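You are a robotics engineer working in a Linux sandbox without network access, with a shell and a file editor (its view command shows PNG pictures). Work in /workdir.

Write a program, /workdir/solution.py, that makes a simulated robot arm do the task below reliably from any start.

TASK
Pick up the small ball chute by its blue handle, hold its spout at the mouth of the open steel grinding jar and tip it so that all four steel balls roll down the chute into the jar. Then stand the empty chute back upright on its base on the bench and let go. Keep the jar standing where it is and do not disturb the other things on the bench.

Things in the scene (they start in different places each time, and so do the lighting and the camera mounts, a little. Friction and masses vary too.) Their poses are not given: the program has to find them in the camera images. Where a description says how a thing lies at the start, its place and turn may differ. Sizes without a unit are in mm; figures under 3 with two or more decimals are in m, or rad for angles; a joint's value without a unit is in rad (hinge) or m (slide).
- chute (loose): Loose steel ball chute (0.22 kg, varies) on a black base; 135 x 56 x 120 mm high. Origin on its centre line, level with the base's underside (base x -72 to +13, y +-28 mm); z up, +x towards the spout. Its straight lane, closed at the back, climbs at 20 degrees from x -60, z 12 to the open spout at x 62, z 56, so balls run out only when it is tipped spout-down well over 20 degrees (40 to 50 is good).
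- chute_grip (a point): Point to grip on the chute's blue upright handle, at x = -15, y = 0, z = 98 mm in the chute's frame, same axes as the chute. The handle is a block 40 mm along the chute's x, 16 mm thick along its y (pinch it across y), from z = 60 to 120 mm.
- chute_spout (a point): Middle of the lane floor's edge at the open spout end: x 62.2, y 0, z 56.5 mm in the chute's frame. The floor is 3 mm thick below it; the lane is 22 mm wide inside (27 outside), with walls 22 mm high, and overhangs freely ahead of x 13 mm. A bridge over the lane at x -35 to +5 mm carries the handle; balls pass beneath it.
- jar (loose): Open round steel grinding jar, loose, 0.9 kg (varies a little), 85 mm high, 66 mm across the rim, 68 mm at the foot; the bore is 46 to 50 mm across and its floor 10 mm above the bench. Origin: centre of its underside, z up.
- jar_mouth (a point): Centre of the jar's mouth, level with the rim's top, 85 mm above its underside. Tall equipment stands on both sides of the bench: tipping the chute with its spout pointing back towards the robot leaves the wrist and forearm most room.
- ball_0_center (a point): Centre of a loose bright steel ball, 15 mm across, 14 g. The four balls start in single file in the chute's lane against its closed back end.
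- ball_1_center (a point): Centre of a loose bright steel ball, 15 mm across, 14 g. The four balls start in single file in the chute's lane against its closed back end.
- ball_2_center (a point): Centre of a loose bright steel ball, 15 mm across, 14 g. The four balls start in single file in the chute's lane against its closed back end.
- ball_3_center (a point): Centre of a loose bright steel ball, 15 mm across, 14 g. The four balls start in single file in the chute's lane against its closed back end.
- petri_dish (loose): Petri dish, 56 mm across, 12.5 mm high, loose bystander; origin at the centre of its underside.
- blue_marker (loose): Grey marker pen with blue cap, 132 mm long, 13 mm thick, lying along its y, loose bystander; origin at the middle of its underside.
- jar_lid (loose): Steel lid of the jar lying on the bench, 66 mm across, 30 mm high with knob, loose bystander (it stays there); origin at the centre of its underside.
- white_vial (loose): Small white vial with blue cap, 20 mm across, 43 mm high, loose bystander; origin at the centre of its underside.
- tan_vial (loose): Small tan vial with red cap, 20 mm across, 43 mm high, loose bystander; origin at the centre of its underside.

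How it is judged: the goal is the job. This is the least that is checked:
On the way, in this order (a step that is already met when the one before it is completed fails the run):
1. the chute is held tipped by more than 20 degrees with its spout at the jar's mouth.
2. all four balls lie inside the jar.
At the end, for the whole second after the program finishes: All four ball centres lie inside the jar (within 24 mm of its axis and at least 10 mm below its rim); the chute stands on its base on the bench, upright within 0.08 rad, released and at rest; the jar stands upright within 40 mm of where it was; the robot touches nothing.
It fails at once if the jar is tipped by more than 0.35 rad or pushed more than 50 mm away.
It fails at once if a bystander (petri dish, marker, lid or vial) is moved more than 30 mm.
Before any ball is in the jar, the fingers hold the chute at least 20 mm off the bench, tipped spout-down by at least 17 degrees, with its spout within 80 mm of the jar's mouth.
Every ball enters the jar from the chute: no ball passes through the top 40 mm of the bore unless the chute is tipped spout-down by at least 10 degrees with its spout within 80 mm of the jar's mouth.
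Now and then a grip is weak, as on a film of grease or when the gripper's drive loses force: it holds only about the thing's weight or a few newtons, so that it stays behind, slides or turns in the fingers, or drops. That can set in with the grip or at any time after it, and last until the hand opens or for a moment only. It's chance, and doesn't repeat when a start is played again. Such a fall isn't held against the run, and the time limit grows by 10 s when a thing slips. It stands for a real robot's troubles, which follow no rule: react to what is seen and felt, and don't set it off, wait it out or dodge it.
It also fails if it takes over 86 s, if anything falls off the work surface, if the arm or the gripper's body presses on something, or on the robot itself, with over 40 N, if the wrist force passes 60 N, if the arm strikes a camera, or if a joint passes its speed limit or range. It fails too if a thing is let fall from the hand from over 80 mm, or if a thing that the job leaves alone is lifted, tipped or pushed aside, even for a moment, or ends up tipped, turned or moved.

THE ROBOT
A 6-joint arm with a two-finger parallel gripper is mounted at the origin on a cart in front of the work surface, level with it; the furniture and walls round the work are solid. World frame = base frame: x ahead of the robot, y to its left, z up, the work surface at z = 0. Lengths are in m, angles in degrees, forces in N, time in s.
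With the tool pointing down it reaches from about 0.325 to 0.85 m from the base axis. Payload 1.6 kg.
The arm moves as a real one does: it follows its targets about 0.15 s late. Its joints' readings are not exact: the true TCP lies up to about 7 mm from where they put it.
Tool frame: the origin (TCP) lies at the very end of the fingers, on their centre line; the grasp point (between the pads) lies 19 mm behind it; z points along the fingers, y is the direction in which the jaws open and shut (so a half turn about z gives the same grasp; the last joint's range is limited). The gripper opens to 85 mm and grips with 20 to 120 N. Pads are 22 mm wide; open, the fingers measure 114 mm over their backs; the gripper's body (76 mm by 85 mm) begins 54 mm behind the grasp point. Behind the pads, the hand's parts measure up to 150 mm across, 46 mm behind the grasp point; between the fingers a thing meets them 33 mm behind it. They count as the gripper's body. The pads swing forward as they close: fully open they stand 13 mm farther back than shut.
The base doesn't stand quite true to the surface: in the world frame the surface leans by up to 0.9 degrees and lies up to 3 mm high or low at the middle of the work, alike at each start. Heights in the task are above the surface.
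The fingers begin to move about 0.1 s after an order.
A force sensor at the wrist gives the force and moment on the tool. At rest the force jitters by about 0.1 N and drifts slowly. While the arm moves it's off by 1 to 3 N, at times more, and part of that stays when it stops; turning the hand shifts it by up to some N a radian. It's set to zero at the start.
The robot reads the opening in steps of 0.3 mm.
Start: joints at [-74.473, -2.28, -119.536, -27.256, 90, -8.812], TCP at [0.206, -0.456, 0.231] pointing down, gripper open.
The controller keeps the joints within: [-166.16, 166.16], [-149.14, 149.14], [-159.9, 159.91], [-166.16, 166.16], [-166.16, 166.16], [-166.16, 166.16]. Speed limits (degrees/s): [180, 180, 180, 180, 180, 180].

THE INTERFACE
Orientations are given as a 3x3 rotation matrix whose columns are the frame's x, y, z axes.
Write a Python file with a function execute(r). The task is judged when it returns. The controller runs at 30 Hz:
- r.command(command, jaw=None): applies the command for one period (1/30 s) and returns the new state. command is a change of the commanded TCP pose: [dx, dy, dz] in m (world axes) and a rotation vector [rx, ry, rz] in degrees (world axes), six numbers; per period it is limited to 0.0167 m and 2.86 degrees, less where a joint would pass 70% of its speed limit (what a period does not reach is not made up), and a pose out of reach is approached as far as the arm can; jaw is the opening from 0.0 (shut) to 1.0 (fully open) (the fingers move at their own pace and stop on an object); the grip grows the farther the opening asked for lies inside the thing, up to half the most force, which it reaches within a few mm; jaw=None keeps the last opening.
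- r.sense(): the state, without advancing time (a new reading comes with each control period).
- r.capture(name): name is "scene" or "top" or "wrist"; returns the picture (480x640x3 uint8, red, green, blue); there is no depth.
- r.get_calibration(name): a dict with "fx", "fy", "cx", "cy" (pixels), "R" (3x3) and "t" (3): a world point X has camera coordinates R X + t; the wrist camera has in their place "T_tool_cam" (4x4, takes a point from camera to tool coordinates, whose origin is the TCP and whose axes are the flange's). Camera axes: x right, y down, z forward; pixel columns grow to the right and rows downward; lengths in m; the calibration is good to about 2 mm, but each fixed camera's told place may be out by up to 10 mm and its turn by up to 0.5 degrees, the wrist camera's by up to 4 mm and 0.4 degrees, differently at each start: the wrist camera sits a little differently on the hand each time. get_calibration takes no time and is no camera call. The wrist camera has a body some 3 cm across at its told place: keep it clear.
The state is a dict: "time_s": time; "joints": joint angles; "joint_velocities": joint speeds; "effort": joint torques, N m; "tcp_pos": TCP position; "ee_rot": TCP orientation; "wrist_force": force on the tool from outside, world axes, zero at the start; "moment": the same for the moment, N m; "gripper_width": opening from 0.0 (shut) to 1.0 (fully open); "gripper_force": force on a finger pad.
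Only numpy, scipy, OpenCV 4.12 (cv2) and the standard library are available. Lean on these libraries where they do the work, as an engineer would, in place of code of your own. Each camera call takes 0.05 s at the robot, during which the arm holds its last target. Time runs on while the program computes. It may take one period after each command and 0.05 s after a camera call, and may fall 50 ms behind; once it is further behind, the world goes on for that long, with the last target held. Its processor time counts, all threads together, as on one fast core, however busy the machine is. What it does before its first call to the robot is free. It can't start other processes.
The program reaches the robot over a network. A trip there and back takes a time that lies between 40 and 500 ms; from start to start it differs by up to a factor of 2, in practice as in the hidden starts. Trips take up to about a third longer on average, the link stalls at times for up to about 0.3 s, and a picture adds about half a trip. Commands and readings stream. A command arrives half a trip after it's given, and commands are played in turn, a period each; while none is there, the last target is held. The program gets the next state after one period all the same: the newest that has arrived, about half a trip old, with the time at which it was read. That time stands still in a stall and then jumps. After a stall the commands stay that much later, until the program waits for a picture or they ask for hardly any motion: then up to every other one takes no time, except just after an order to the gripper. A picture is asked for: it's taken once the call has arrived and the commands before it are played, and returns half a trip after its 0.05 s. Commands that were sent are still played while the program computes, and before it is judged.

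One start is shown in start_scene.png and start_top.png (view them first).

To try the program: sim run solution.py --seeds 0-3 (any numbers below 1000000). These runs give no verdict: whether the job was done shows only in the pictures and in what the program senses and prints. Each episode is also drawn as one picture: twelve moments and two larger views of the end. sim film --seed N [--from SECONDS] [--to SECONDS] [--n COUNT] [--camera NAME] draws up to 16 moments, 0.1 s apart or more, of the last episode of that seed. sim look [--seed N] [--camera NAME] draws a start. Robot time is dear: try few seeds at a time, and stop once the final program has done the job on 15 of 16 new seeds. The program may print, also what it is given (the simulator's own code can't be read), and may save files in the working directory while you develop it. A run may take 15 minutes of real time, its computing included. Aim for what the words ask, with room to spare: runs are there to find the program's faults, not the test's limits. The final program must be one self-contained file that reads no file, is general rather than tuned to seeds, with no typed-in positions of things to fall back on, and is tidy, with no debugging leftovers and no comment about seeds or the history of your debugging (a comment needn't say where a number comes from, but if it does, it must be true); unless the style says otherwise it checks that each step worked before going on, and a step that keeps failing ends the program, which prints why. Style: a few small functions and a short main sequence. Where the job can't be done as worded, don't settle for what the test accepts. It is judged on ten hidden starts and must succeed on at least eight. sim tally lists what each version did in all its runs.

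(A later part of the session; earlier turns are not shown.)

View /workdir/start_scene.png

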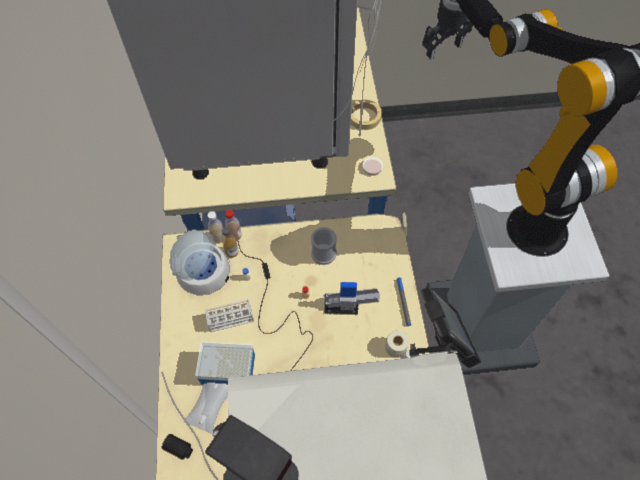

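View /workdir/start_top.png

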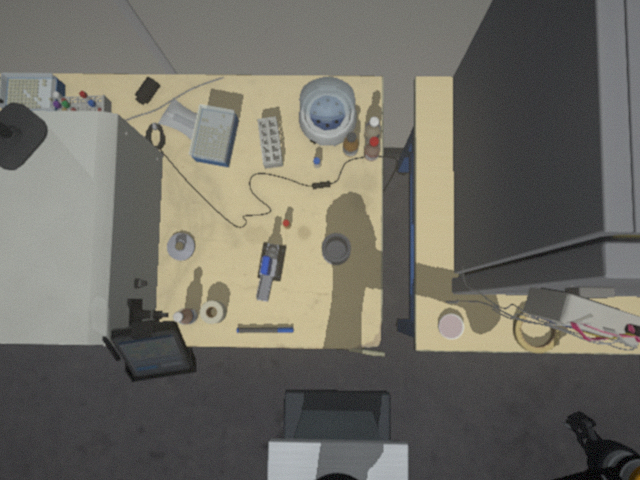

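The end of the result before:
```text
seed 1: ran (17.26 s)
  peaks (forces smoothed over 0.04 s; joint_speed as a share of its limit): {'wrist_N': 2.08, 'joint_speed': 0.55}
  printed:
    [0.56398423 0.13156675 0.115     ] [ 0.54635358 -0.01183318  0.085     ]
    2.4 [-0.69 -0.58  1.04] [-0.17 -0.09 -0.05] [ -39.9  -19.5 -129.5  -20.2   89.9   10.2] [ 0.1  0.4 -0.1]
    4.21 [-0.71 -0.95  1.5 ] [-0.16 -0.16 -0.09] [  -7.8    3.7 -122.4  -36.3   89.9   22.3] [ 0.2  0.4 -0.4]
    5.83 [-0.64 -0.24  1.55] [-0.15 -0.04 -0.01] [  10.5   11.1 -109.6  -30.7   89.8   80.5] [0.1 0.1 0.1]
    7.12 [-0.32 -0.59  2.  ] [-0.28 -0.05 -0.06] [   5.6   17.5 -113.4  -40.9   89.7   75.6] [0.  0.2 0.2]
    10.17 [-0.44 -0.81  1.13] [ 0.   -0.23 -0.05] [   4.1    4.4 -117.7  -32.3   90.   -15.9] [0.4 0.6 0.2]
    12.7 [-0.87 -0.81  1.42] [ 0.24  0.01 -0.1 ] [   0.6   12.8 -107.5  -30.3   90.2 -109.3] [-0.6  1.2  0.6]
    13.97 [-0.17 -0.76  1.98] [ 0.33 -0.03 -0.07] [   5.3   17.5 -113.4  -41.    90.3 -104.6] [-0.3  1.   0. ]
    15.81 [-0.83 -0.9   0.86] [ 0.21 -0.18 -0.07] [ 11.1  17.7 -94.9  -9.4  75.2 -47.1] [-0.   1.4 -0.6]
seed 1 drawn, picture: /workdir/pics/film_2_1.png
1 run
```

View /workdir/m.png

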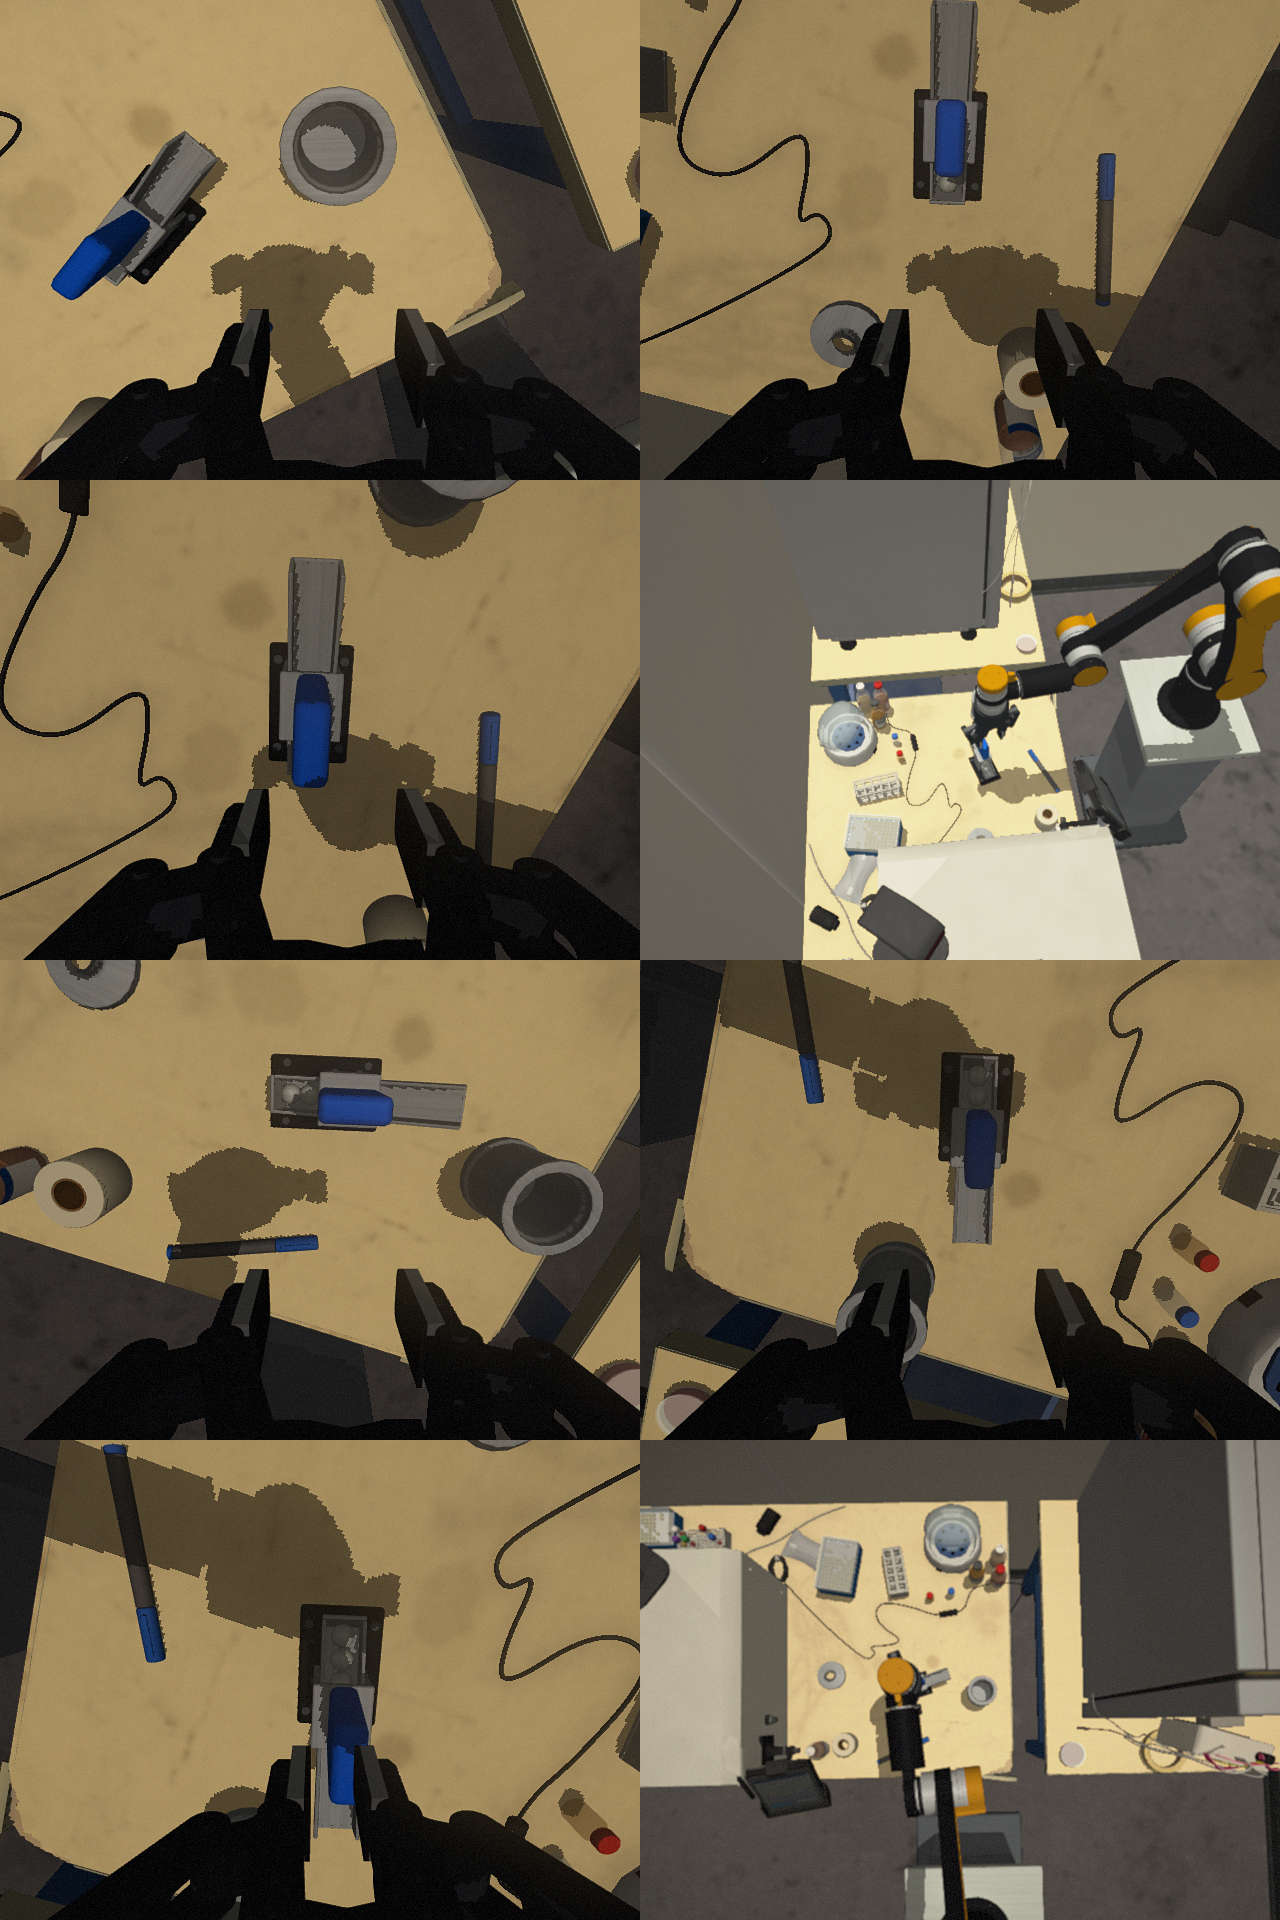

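```bash
cd /workdir; cat > k.py <<'E'
import pickle,numpy as np,cv2
from scipy.spatial.transform import Rotation as Rot
from scipy.optimize import least_squares
cal,log,pics=pickle.load(open('d/p1.pk','rb'))
q=np.radians([s['joints'] for s in log]);P=np.array([s['tcp_pos'] for s in log]);Z=np.array([s['ee_rot'][:,2] for s in log])
def f(x):
    d1,a2,a3,d4,d5,d6=x
    a=q[:,1];b=a-q[:,2];c=b+q[:,3]
    rr=a2*np.sin(a)+a3*np.sin(b)+d5*np.sin(c);z=d1+a2*np.cos(a)+a3*np.cos(b)+d5*np.cos(c)
    return (np.c_[rr*np.cos(q[:,0])-d4*np.sin(q[:,0]),rr*np.sin(q[:,0])+d4*np.cos(q[:,0]),z]+d6*Z-P).ravel()
o=least_squares(f,[.1,.4,.4,.1,.1,.2]);print(o.x,o.fun.std())
for s in log[50:80:2]: print(round(s['time_s'],2),s['tcp_pos'].round(4),s['wrist_force'].round(2),s['moment'].round(3))
c=[cv2.imread(f'd/p1_{i}.png')[y:y+240,x:x+240] for i,x,y in ((3,30,100),(5,200,70),(8,250,20),(10,220,150))]
c=[cv2.resize((255*(i/255)**.6).astype('u1'),None,fx=3,fy=3,interpolation=cv2.INTER_CUBIC) for i in c]
cv2.imwrite('m.png',np.vstack([np.hstack(c[i:i+2]) for i in range(0,4,2)]))
E
python3 k.py
```

View /workdir/m.png

View /workdir/pics/film_2_1.png

```text
[0.24378 0.3672  0.34353 0.0766  0.20331 0.22206] 8.992199031603812e-17
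2.14 [ 0.3578 -0.2024  0.2501] [ 0.12  1.15 -0.32] [ 0.041 -0.014 -0.009]
2.19 [ 0.3585 -0.2011  0.2502] [ 0.37  0.73 -0.55] [0.027 0.01  0.01 ]
2.27 [ 0.3591 -0.2005  0.2506] [0.46 0.44 0.07] [-0.007 -0.006  0.017]
2.34 [ 0.3592 -0.2005  0.2509] [ 0.03  0.48 -0.13] [0.016 0.001 0.003]
2.4 [ 0.3593 -0.2006  0.251 ] [ 0.13  0.43 -0.06] [ 0.011 -0.018 -0.009]
2.48 [ 0.3594 -0.2007  0.2512] [ 0.11  0.42 -0.26] [0.021 0.01  0.009]
2.54 [ 0.3594 -0.2007  0.2513] [-0.07  0.59 -0.25] [ 0.024 -0.014 -0.001]
2.61 [ 0.3594 -0.2008  0.2513] [-0.04  0.62 -0.23] [ 0.023 -0.005  0.004]
2.67 [ 0.3594 -0.2008  0.2514] [ 0.06  0.49 -0.29] [ 0.003 -0.001  0.003]
2.74 [ 0.3597 -0.2002  0.2512] [-0.22 -0.02  0.08] [ 0.016 -0.001 -0.001]
2.81 [ 0.3628 -0.1969  0.2509] [-0.32 -0.45  0.69] [-0.027  0.025 -0.001]
2.87 [ 0.367  -0.1921  0.25  ] [-0.05  0.04  0.5 ] [-0.026  0.015  0.005]
2.92 [ 0.372  -0.1853  0.2478] [-0.63 -0.4   0.33] [-0.027  0.019 -0.005]
3.01 [ 0.3813 -0.173   0.2439] [-1.02  0.05  0.26] [-0.019  0.013  0.01 ]
3.07 [ 0.389  -0.1626  0.2407] [-0.74 -0.24 -0.13] [-0.003  0.024 -0.009]
```

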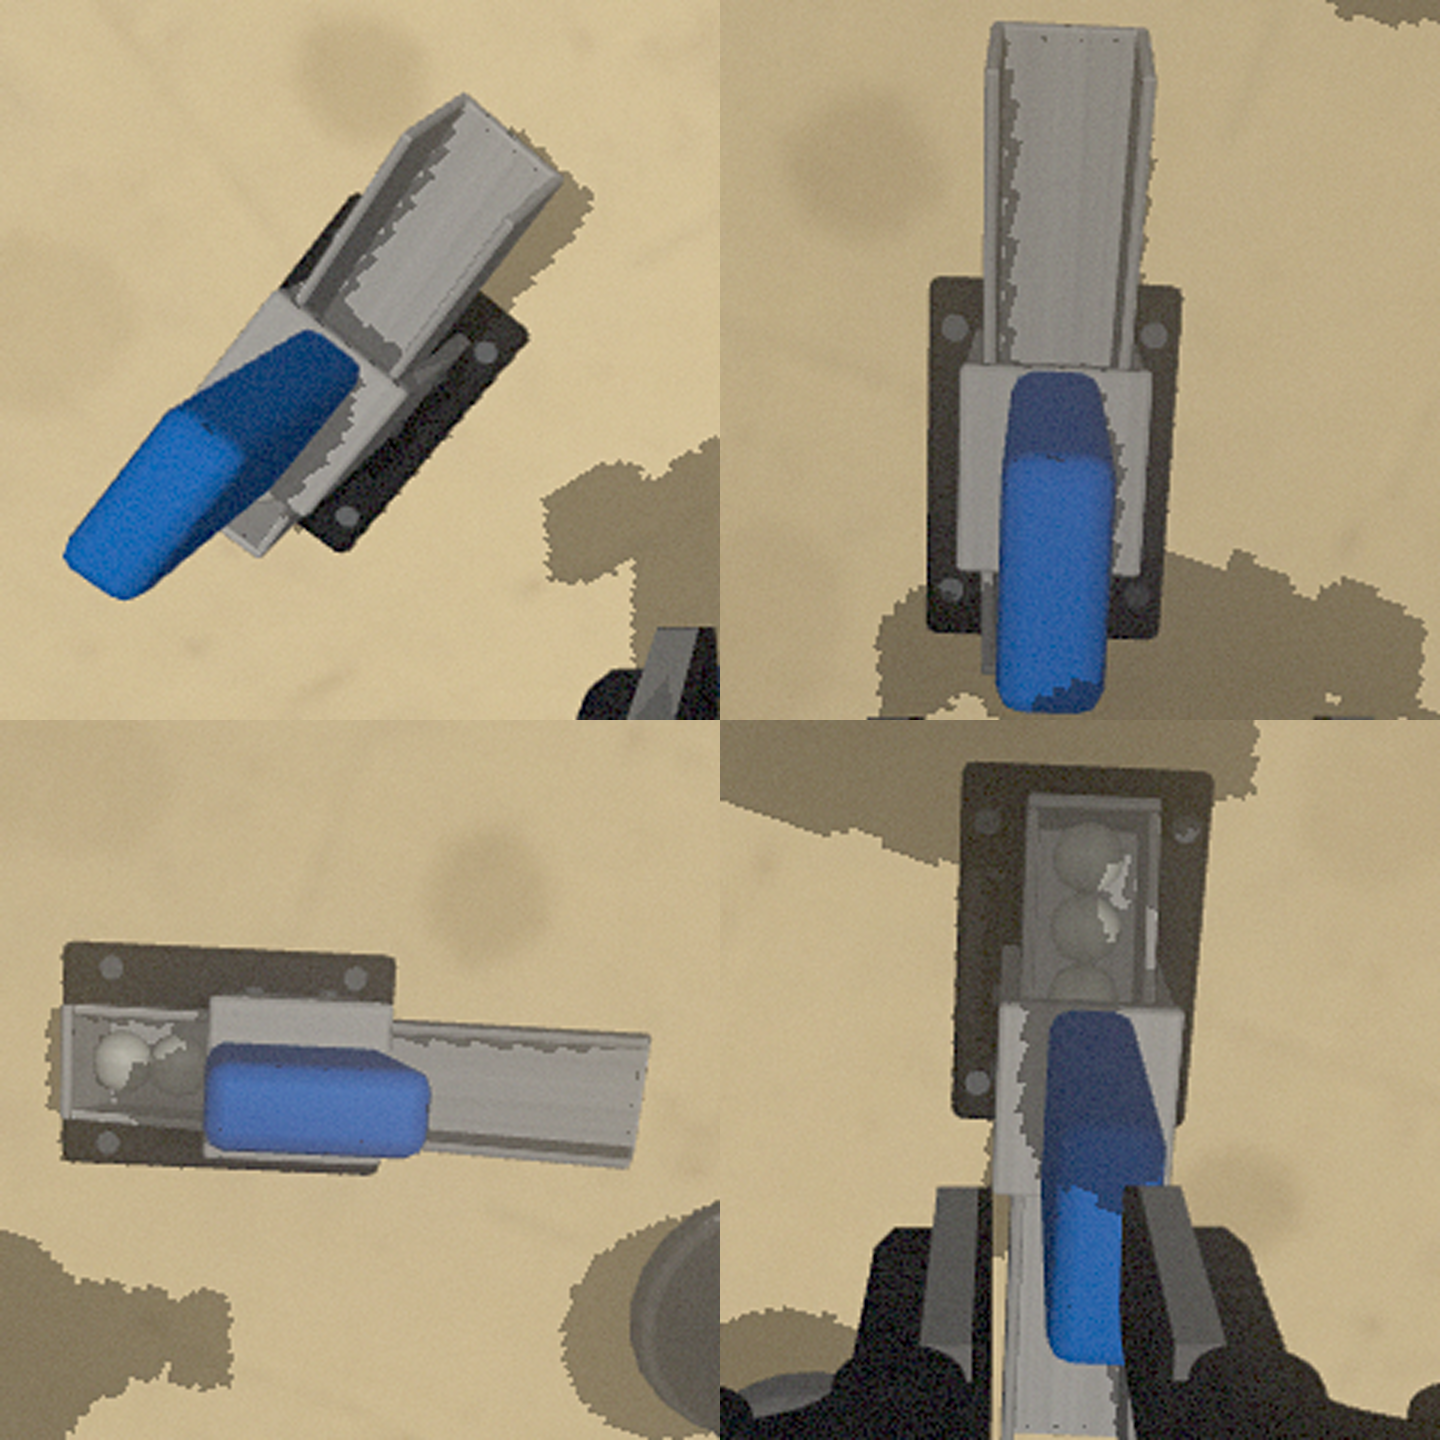

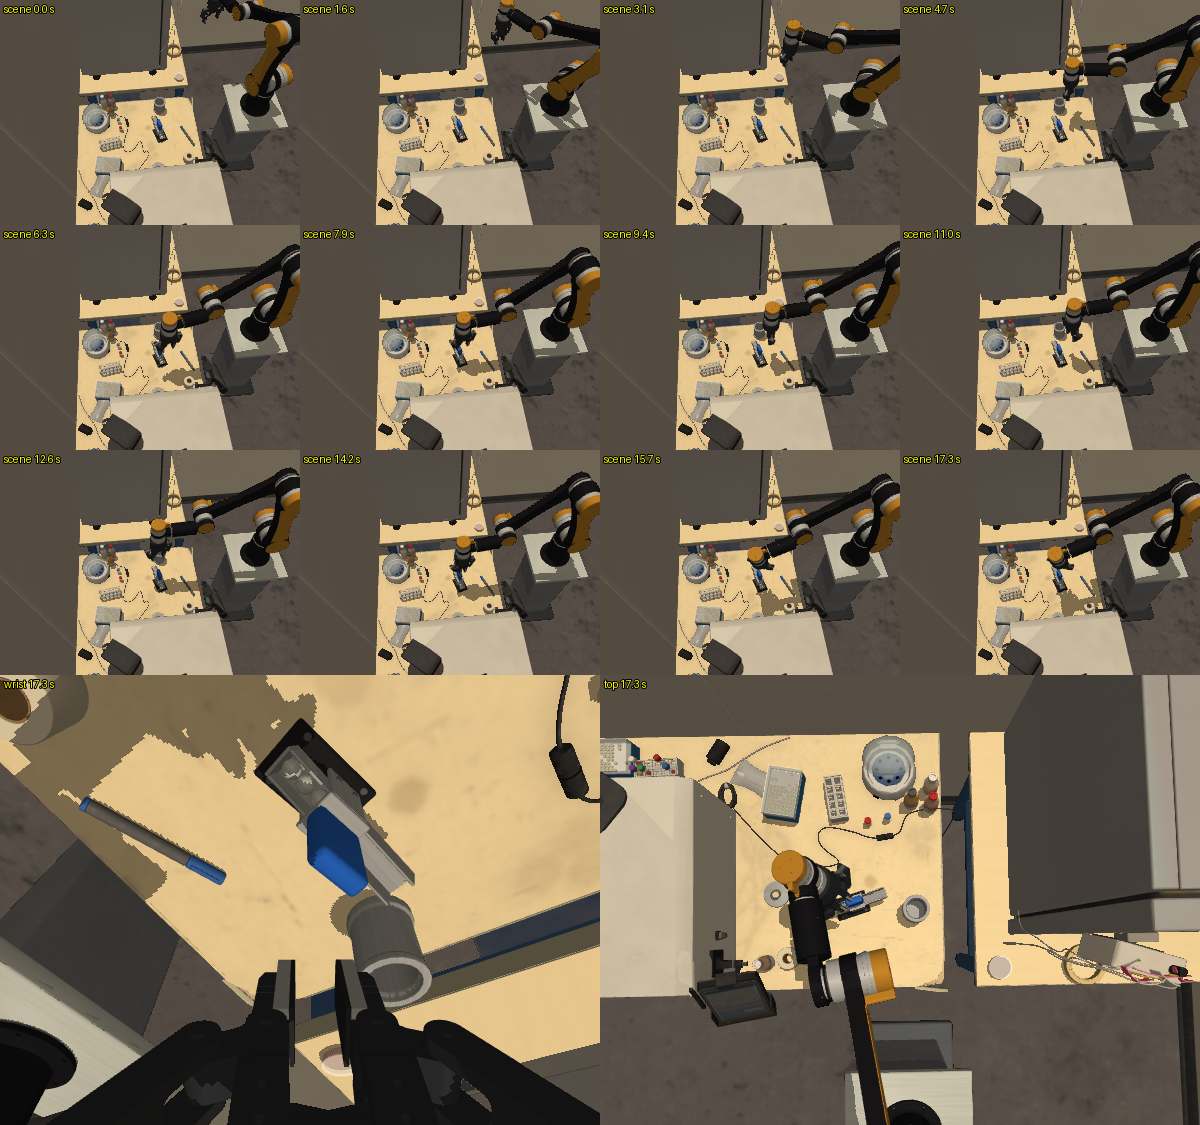

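```bash
cd /workdir; cat > vis.py <<'E'
"""Pour the four balls from the chute into the jar, then stand the chute back on the bench.

A pose is [x, y, z, yaw, pitch] in m and degrees; positive pitch dips the x axis.
The hand's frame is the tool's with z pointing up the fingers and x towards the wrist camera.
"""
from collections import namedtuple
from itertools import product

import cv2
import numpy as np
from scipy.optimize import least_squares
from scipy.spatial.transform import Rotation

cv2.setNumThreads(1)

View = namedtuple("View", "image log K to_camera")
FLIP = np.diag([1.0, -1.0, -1.0, 1.0])
AISLE = np.array([[0.33, -0.19], [0.75, 0.38]])


def matrix(pose):
    T = np.eye(4)
    T[:3, :3] = Rotation.from_euler("ZY", pose[3:], degrees=True).as_matrix()
    T[:3, 3] = pose[:3]
    return T


def apply(T, points):
    return np.asarray(points) @ T[:3, :3].T + T[:3, 3]


def placed(point, where, yaw, pitch=0.0):
    """The pose that puts a thing's own point at a given place."""
    return np.r_[where - apply(matrix([0, 0, 0, yaw, pitch]), point), yaw, pitch]


def prism(profile, half_width):
    return np.array([(x, y, z) for x, z in profile for y in (-half_width, half_width)]) / 1000


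def disc(radius, z):
    turn = np.linspace(0, 2 * np.pi, 36, endpoint=False)
    return np.c_[radius * np.cos(turn), radius * np.sin(turn), np.full(36, z)] / 1000


ROUNDING = np.array([d / np.linalg.norm(d) for d in np.array(list(product((-1, 0, 1), repeat=3))) if d.any()])
CHUTE = [
    ("blue", (prism(product((-31, 1), (62, 116)), 4)[:, None] + 0.004 * ROUNDING).reshape(-1, 3)),
    ("steel", prism(product((-35, 5), (30, 60)), 18)),
    ("steel", prism([(-61, 8), (63.2, 53.7), (62.2, 56.5), (46, 74), (-70, 32)], 13.5)),
    ("black", prism(product((-72, 13), (0, 6)), 28)),
]
JAR = [("steel", disc(25, 85)), ("steel", disc(33, 85))]


def make_view(image, cal, to_camera):
    K = np.array([[cal["fx"], 0, cal["cx"]], [0, cal["fy"], cal["cy"]], [0, 0, 1]])
    log = cv2.log(cv2.GaussianBlur(image.astype(np.float32), (0, 0), 0.7) + 20)
    return View(image, log, K, to_camera)


def project(view, pose, points):
    p = apply(view.to_camera @ matrix(pose), points) @ view.K.T
    return p[:, :2] / p[:, 2:]


def back_project(view, pixel, z):
    T = np.linalg.inv(view.to_camera)
    ray = T[:3, :3] @ np.linalg.solve(view.K, [*pixel, 1])
    return T[:3, 3] + ray * (z - T[2, 3]) / ray[2]


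def edges(view, model, pose, reach):
    """For each part: points of its visible outline, their pixels and outward normals,
    and the edge strength up to `reach` pixels either way along the normals."""
    hulls = []
    for colour, corners in model:
        flat = project(view, pose, corners).astype(np.float32)
        ring = cv2.convexHull(flat, returnPoints=False)[:, 0]
        ring = np.r_[ring, ring[0]]
        sides = np.diff(flat[ring], axis=0)
        lengths = np.linalg.norm(sides, axis=1)
        along = np.r_[0, np.cumsum(lengths)]
        at = (np.arange(72) + 0.5) / 72 * along[-1]
        points = np.column_stack([np.interp(at, along, c) for c in corners[ring].T])
        normals = (sides[:, ::-1] * [1, -1] / lengths[:, None])[np.searchsorted(along, at) - 1]
        pixels = project(view, pose, points)
        seen = ((pixels > 2) & (pixels < [637, 477])).all(axis=1)
        for rim, outward in hulls:
            seen &= (pixels @ outward.T - (rim * outward).sum(axis=1)).max(axis=1) > 2
        hulls.append((pixels, normals))
        line = pixels[:, None] + normals[:, None] * np.arange(-reach - 1, reach + 2)[:, None]
        values = cv2.remap(view.log, line.astype(np.float32), None, cv2.INTER_LINEAR, borderMode=cv2.BORDER_REPLICATE)
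        step = values[:, 2:] - values[:, :-2]
        strength = {"blue": step[..., 0] - step[..., 2], "black": step.mean(axis=2), "steel": np.linalg.norm(step, axis=2)}[colour]
        yield points[seen], pixels[seen], normals[seen], strength[seen]


def support(view, model, pose, reach=1):
    """How much of each part's outline, from 0 to 1, lies on edges of the picture."""
    return np.array([np.clip(strength.max(axis=1) / 0.2, 0, 1).sum() / max(len(strength), 10)
                     for *_, strength in edges(view, model, pose, reach)])


def fit(view, model, pose, free, reaches=(14, 9, 5, 3, 3)):
    """Adjust the `free` entries of a pose until the model's outline lies on the picture's edges."""
    pose = np.array(pose, float)
    basis = np.diag([0.001, 0.001, 0.001, 1, 1])[free]
    for reach in reaches:
        points, pixels, normals, strength = map(np.concatenate, zip(*edges(view, model, pose, reach)))
        offsets = np.arange(-reach, reach + 1)
        peak = offsets[(strength * np.exp(-(offsets / reach) ** 2)).argmax(axis=1)]
        weight = np.maximum(strength, 1e-3) ** 2 * (abs(offsets - peak[:, None]) <= 1)
        found = weight @ offsets / weight.sum(axis=1)
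        trust = np.clip(strength.max(axis=1) / 0.3, 0, 1)

        def misfit(change):
            shift = ((project(view, pose + change @ basis, points) - pixels) * normals).sum(axis=1)
            return np.r_[trust * (shift - found), 0.05 * reach * change]

        pose += least_squares(misfit, np.zeros(len(free)), loss="cauchy", f_scale=reach / 4, max_nfev=10).x @ basis
    return pose


def best_fit(view, model, guesses, free, reaches):
    """Fit from the most promising guesses; return the best pose and its support."""
    guesses = sorted(guesses, key=lambda g: -support(view, model, g, reaches[0] // 2).mean())
    poses = [fit(view, model, g, free, reaches) for g in guesses[:3]]
    scores = [support(view, model, p).mean() for p in poses]
    return poses[np.argmax(scores)], max(scores)


def in_aisle(p):
    return ((p[:2] > AISLE[0]) & (p[:2] < AISLE[1])).all()


def spot_chute(view):
    blue = view.log[..., 2] - view.log[..., 0] > 0.35
    _, _, stats, centres = cv2.connectedComponentsWithStats(blue.astype(np.uint8))
    spots = [back_project(view, c, 0.11) for c, s in zip(centres[1:], stats[1:]) if s[4] > 40]
    guesses = [placed([-0.015, 0, 0.11], p, yaw) for p in spots if in_aisle(p) for yaw in range(0, 360, 15)]
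    return best_fit(view, CHUTE, guesses, [0, 1, 3], (3, 2))


def spot_jars(view):
    radius = view.K[0, 0] * 0.033 / (np.linalg.inv(view.to_camera)[2, 3] - 0.085)
    gx, gy = (cv2.Sobel(view.log, -1, *d, ksize=1) for d in ((1, 0), (0, 1)))
    scale = np.maximum((gx * gx + gy * gy).sum(axis=2), 0.15 ** 2)
    tensor = [(gx * gx - gy * gy).sum(axis=2) / scale, (2 * gx * gy).sum(axis=2) / scale]
    v, u = np.mgrid[-20:21, -20:21]
    rings = []
    for size in (radius, radius * 24 / 33):
        band = np.exp(-(np.hypot(u, v) - size) ** 2)
        rings.append(sum(cv2.filter2D(t, -1, band * f(2 * np.arctan2(v, u)) / band.sum()) for t, f in zip(tensor, (np.cos, np.sin))))
    score = np.minimum(*rings)
    peaks = np.argwhere((score == cv2.dilate(score, np.ones((21, 21)))) & (score > 0.2))
    spots = [np.r_[back_project(view, p[::-1], 0.085),score[tuple(p)]] for p in sorted(peaks, key=lambda p: -score[tuple(p)])]
    return [np.r_[p[:2], 0, p[3], 0] for p in spots if in_aisle(p)]
E
cat > t1.py <<'E'
from vis import *
import pickle,time
np.set_printoptions(precision=4,suppress=True,linewidth=150)
cal,log,pics=pickle.load(open('d/p1.pk','rb'))
def draw(v,ms,k=1):
    im=cv2.resize(v.image[...,::-1].copy(),None,fx=k,fy=k,interpolation=cv2.INTER_CUBIC)
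    for m,p in ms:
        for _,px,n,s in edges(v,m,p,1):
            for a in px: cv2.circle(im,tuple(np.round((a+.5)*k-.5).astype(int).tolist()),1 if k>1 else 0,(0,0,255),-1)
    return im
T=np.eye(4);T[:3,:3]=cal['top']['R'];T[:3,3]=cal['top']['t']
if __name__=='__main__':
  out=[]
  for s in range(10,40):
    v=make_view(cv2.imread(f'd/top_{s}.png')[...,::-1],cal['top'],T);t=time.time()
    c,q=spot_chute(v);j=spot_jars(v);print(s,c,round(q,2),j[0][:2],np.array([a[3] for a in j]),round(time.time()-t,2))
    out.append(draw(v,[(CHUTE,c),(JAR,j[0])])[150:370,140:410])
  cv2.imwrite('m.png',np.vstack([np.hstack(out[i:i+6]) for i in range(0,30,6)]))
  v=make_view(pics[0][1],cal['top'],T);c,q=spot_chute(v);j=spot_jars(v)[0];print(c,j);out=[]
  for n,im,s in pics:
    if n!='wrist':continue
    H=np.eye(4);H[:3,:3]=s['ee_rot'];H[:3,3]=s['tcp_pos']
    v=make_view(im,cal[n],np.linalg.inv(H@cal[n]['T_tool_cam']));t=time.time()
    G=lambda c:[c+[x,y,0,0,0] for x,y in product(np.arange(-3,4)*.007,repeat=2)]
    p,q=best_fit(v,CHUTE,G(c),[0,1,2,3],(10,6,3,3));print(p,support(v,CHUTE,p),time.time()-t)
    pj,q=best_fit(v,JAR,G(j),[0,1,2],(10,6,3,3));print('   jar',pj,q)
    d=draw(v,[(CHUTE,p),(JAR,pj)],3);u=project(v,p,[[-.01,0,.06]])[0]*3
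    out.append(cv2.getRectSubPix(d,(640,760),tuple(u)))
  cv2.imwrite('m2.png',np.vstack([np.hstack(out[i:i+3]) for i in (0,3)]))
E
python3 t1.py
```

View /workdir/m.png

View /workdir/m2.png

```text
10 [  0.4998   0.1236   0.     194.0502   0.    ] 0.99 [0.4578 0.0264] [0.7607 0.4863 0.4452 0.385  0.3224 0.2353 0.2253 0.2178 0.2119 0.2099 0.2072 0.2062 0.2056 0.2055 0.2044 0.2028] 0.13
11 [  0.5195   0.2789   0.     284.2982   0.    ] 0.98 [ 0.5938 -0.0295] [0.7611 0.4712 0.3734 0.3145 0.3042 0.2763 0.2651 0.2631 0.2484 0.2324 0.2308 0.2242 0.2187 0.2171 0.215  0.2112 0.2088 0.2042] 0.14
12 [  0.5165   0.1486   0.     301.701    0.    ] 1.0 [ 0.5717 -0.0201] [0.749  0.4061 0.3937 0.3315 0.3094 0.2378 0.2304 0.2289 0.2181 0.2153 0.2104 0.2079 0.207  0.206  0.2047 0.2044] 0.14
13 [  0.5256   0.0392   0.     156.5759   0.    ] 1.0 [0.6628 0.0803] [0.763  0.4981 0.452  0.3766 0.2992 0.2791 0.2375 0.2315 0.2228 0.2164 0.2055] 0.12
14 [  0.4257   0.1568   0.     201.0099   0.    ] 1.0 [ 0.5157 -0.0565] [0.8118 0.5574 0.5274 0.4301 0.3415 0.3348 0.2526 0.2241 0.2206 0.2168 0.2125 0.2058] 0.14
15 [ 0.5274  0.1123  0.     98.5164  0.    ] 0.99 [ 0.4568 -0.0286] [0.5533 0.3849 0.3577 0.3488 0.3207 0.2759 0.2279 0.2183 0.2174 0.2169 0.2159 0.2108 0.2055 0.2053] 0.12
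16 [  0.5701   0.1649   0.     219.5882   0.    ] 0.98 [0.5885 0.046 ] [0.7244 0.4655 0.4571 0.3702 0.3277 0.2728 0.2497 0.247  0.2462 0.2195 0.2178 0.2139 0.2028] 0.14
17 [  0.4946   0.1347   0.     287.3055   0.    ] 0.99 [ 0.4941 -0.0295] [0.8121 0.4905 0.4303 0.369  0.285  0.2433 0.2428 0.2394 0.2356 0.223  0.2203 0.2172 0.2171 0.2167 0.2122 0.2098 0.209  0.2052 0.2   ] 0.1
18 [ 0.4984  0.0978  0.     24.5914  0.    ] 1.0 [0.6115 0.0877] [0.8118 0.4426 0.4154 0.3916 0.326  0.2691 0.2502 0.2459 0.2378 0.2284 0.2225 0.2144 0.2086 0.2084 0.2077 0.2021] 0.14
19 [  0.5778   0.0546   0.     297.7114   0.    ] 1.0 [0.4129 0.0777] [0.7759 0.441  0.3901 0.3675 0.2986 0.2412 0.2331 0.2238 0.2165 0.211  0.2092 0.2077 0.2056] 0.12
20 [  0.5672   0.1285   0.     333.4121   0.    ] 0.99 [ 0.5182 -0.0411] [0.7863 0.4236 0.3845 0.3336 0.309  0.2863 0.2753 0.2648 0.235  0.2313 0.2301 0.2266 0.2115 0.2074 0.2072 0.2008] 0.14
21 [  0.4725   0.183    0.     119.8294   0.    ] 0.99 [0.4004 0.1064] [0.8395 0.476  0.354  0.3367 0.2951 0.2625 0.2521 0.2405 0.2144 0.2074 0.2035] 0.13
22 [  0.4341   0.0799   0.     243.472    0.    ] 0.99 [ 0.4608 -0.0463] [0.8286 0.4726 0.4187 0.4126 0.3277 0.2752 0.2408 0.2331 0.2299 0.2229 0.2165 0.2147 0.2112 0.2075 0.2067 0.2055 0.2037] 0.14
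23 [ 0.6181  0.0904  0.     63.525   0.    ] 0.99 [0.4314 0.0181] [0.8567 0.4936 0.3926 0.3039 0.3032 0.2755 0.2572 0.2471 0.2355 0.2349 0.2337 0.2299 0.2233 0.2216 0.2134 0.2104 0.2095] 0.14
24 [  0.5169   0.095    0.     327.9495   0.    ] 0.99 [0.4014 0.0472] [0.6747 0.5174 0.3814 0.3613 0.3226 0.3011 0.2348 0.229  0.2247 0.2164 0.2131 0.21   0.2064 0.2049 0.2021] 0.15
25 [0.567  0.0636 0.     0.0219 0.    ] 0.99 [0.4073 0.1238] [0.8535 0.4378 0.4099 0.3173 0.2915 0.2829 0.2579 0.2459 0.2446 0.2418 0.2367 0.2335 0.2332 0.2323 0.2253 0.22   0.2152 0.2106 0.2026 0.2012] 0.13
26 [  0.4786   0.1961   0.     228.4928   0.    ] 0.98 [ 0.5516 -0.0263] [0.8475 0.4834 0.4643 0.4006 0.2766 0.2519 0.2458 0.2341 0.2341 0.2255 0.2195 0.2143 0.214 ] 0.13
27 [  0.5298   0.1387   0.     348.7922   0.    ] 0.99 [0.475 0.004] [0.781  0.4935 0.4453 0.415  0.3123 0.2948 0.266  0.2485 0.2476 0.2301 0.2232 0.2218 0.2171 0.2101 0.2079 0.2023] 0.14
28 [  0.5093   0.298    0.     109.0962   0.    ] 1.0 [0.5063 0.0321] [0.7566 0.5432 0.4816 0.3578 0.3369 0.2639 0.2638 0.2307 0.2207 0.2191] 0.14
29 [0.5612 0.1274 0.     6.2455 0.    ] 1.0 [ 0.5896 -0.0161] [0.8131 0.4356 0.3882 0.3814 0.3181 0.2446 0.2379 0.2335 0.2258 0.2232 0.2194 0.2135 0.2067 0.2042] 0.13
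30 [ 0.6009  0.1381  0.     98.6426  0.    ] 1.0 [ 0.4878 -0.0139] [0.7746 0.46   0.4315 0.3863 0.3362 0.3308 0.3071 0.2559 0.2447 0.2302 0.2248 0.2131 0.2131 0.2068] 0.14
31 [  0.5587   0.1986   0.     231.5033   0.    ] 0.99 [ 0.541  -0.0018] [0.7175 0.5598 0.4932 0.3588 0.3154 0.3142 0.268  0.2599 0.2484 0.2467 0.2433 0.2373 0.2364 0.2335 0.2266 0.2261 0.2233 0.2152 0.206  0.2058 0.2016] 0.14
32 [  0.5257   0.1494   0.     301.3122   0.    ] 1.0 [0.5459 0.0247] [0.7556 0.4044 0.4039 0.3802 0.3079 0.2647 0.2538 0.2449 0.2299 0.2197 0.2174 0.2169 0.2166 0.2105 0.2104 0.2015] 0.15
33 [ 0.4374  0.1475  0.     79.0528  0.    ] 0.99 [ 0.4913 -0.0625] [0.7818 0.479  0.4177 0.3897 0.2915 0.2816 0.2799 0.2741 0.2523 0.2349 0.2347 0.22   0.2124 0.2111] 0.14
34 [  0.5467   0.3229   0.     203.1219   0.    ] 0.96 [ 0.5007 -0.0318] [0.6653 0.4027 0.3615 0.3536 0.2758 0.2528 0.241  0.2368 0.2206 0.2154 0.2143 0.206 ] 0.11
35 [  0.4505   0.0967   0.     155.8432   0.    ] 1.0 [ 0.4092 -0.0012] [0.8007 0.4358 0.4348 0.3931 0.2987 0.2813 0.2534 0.2434 0.2124 0.2071 0.2071] 0.15
36 [  0.4837   0.157    0.     108.0061   0.    ] 0.99 [ 0.5385 -0.0194] [0.7173 0.466  0.452  0.3554 0.3171 0.2595 0.2379 0.2238 0.2177 0.2081 0.206  0.2058 0.2019] 0.13
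37 [  0.4548   0.1182   0.     132.8659   0.    ] 1.0 [ 0.4959 -0.0538] [0.8449 0.4338 0.4208 0.4024 0.3083 0.2835 0.2571 0.2493 0.247  0.2469 0.2432 0.2346 0.2322 0.2239 0.2151 0.2126 0.2119 0.2049] 0.14
38 [  0.5405   0.2645   0.     251.5559   0.    ] 0.97 [0.3991 0.0385] [0.6576 0.4279 0.3951 0.3443 0.3023 0.2814 0.2531 0.2472 0.2461 0.2311 0.2154 0.2121 0.2087 0.202 ] 0.14
39 [  0.5702   0.1716   0.     215.3693   0.    ] 0.98 [0.5996 0.0458] [0.7798 0.466  0.4422 0.3815 0.3328 0.2432 0.2377 0.23   0.2284 0.2244 0.2189 0.2183 0.2059 0.2017] 0.14
[  0.5711   0.1201   0.     286.3784   0.    ] [ 0.5474 -0.0152  0.      0.7822  0.    ]
[  0.5796   0.1096  -0.0015 287.5416   0.    ] [1.     0.8206 0.9777 0.9714] 0.0925896167755127
   jar [ 0.5574 -0.0261  0.0055  0.7822  0.    ] 1.0
[  0.583    0.1078  -0.0005 286.2901   0.    ] [1.     1.     0.9487 0.9976] 0.09963607788085938
   jar [ 0.5602  0.0082 -0.0035  0.7822  0.    ] 0.5
[  0.5829   0.107    0.0039 287.3992   0.    ] [1.     0.8057 0.9858 0.9775] 0.0946195125579834
   jar [ 0.5722 -0.0023  0.0029  0.7822  0.    ] 0.6181663
[  0.5789   0.1059   0.0006 287.1837   0.    ] [1.     1.     0.9988 0.9793] 0.09140205383300781
   jar [ 0.5564 -0.0266  0.0044  0.7822  0.    ] 0.99886614
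[  0.5803   0.1006  -0.0022 287.151    0.    ] [1.     0.8485 0.9267 1.    ] 0.08437848091125488
   jar [ 0.5579 -0.0348 -0.0005  0.7822  0.    ] 0.8610033
[  0.5806   0.1012   0.0009 287.0045   0.    ] [0.8171 0.7731 0.9699 1.    ] 0.08436894416809082
   jar [ 0.5703 -0.0371 -0.0013  0.7822  0.    ] 0.7723515
```

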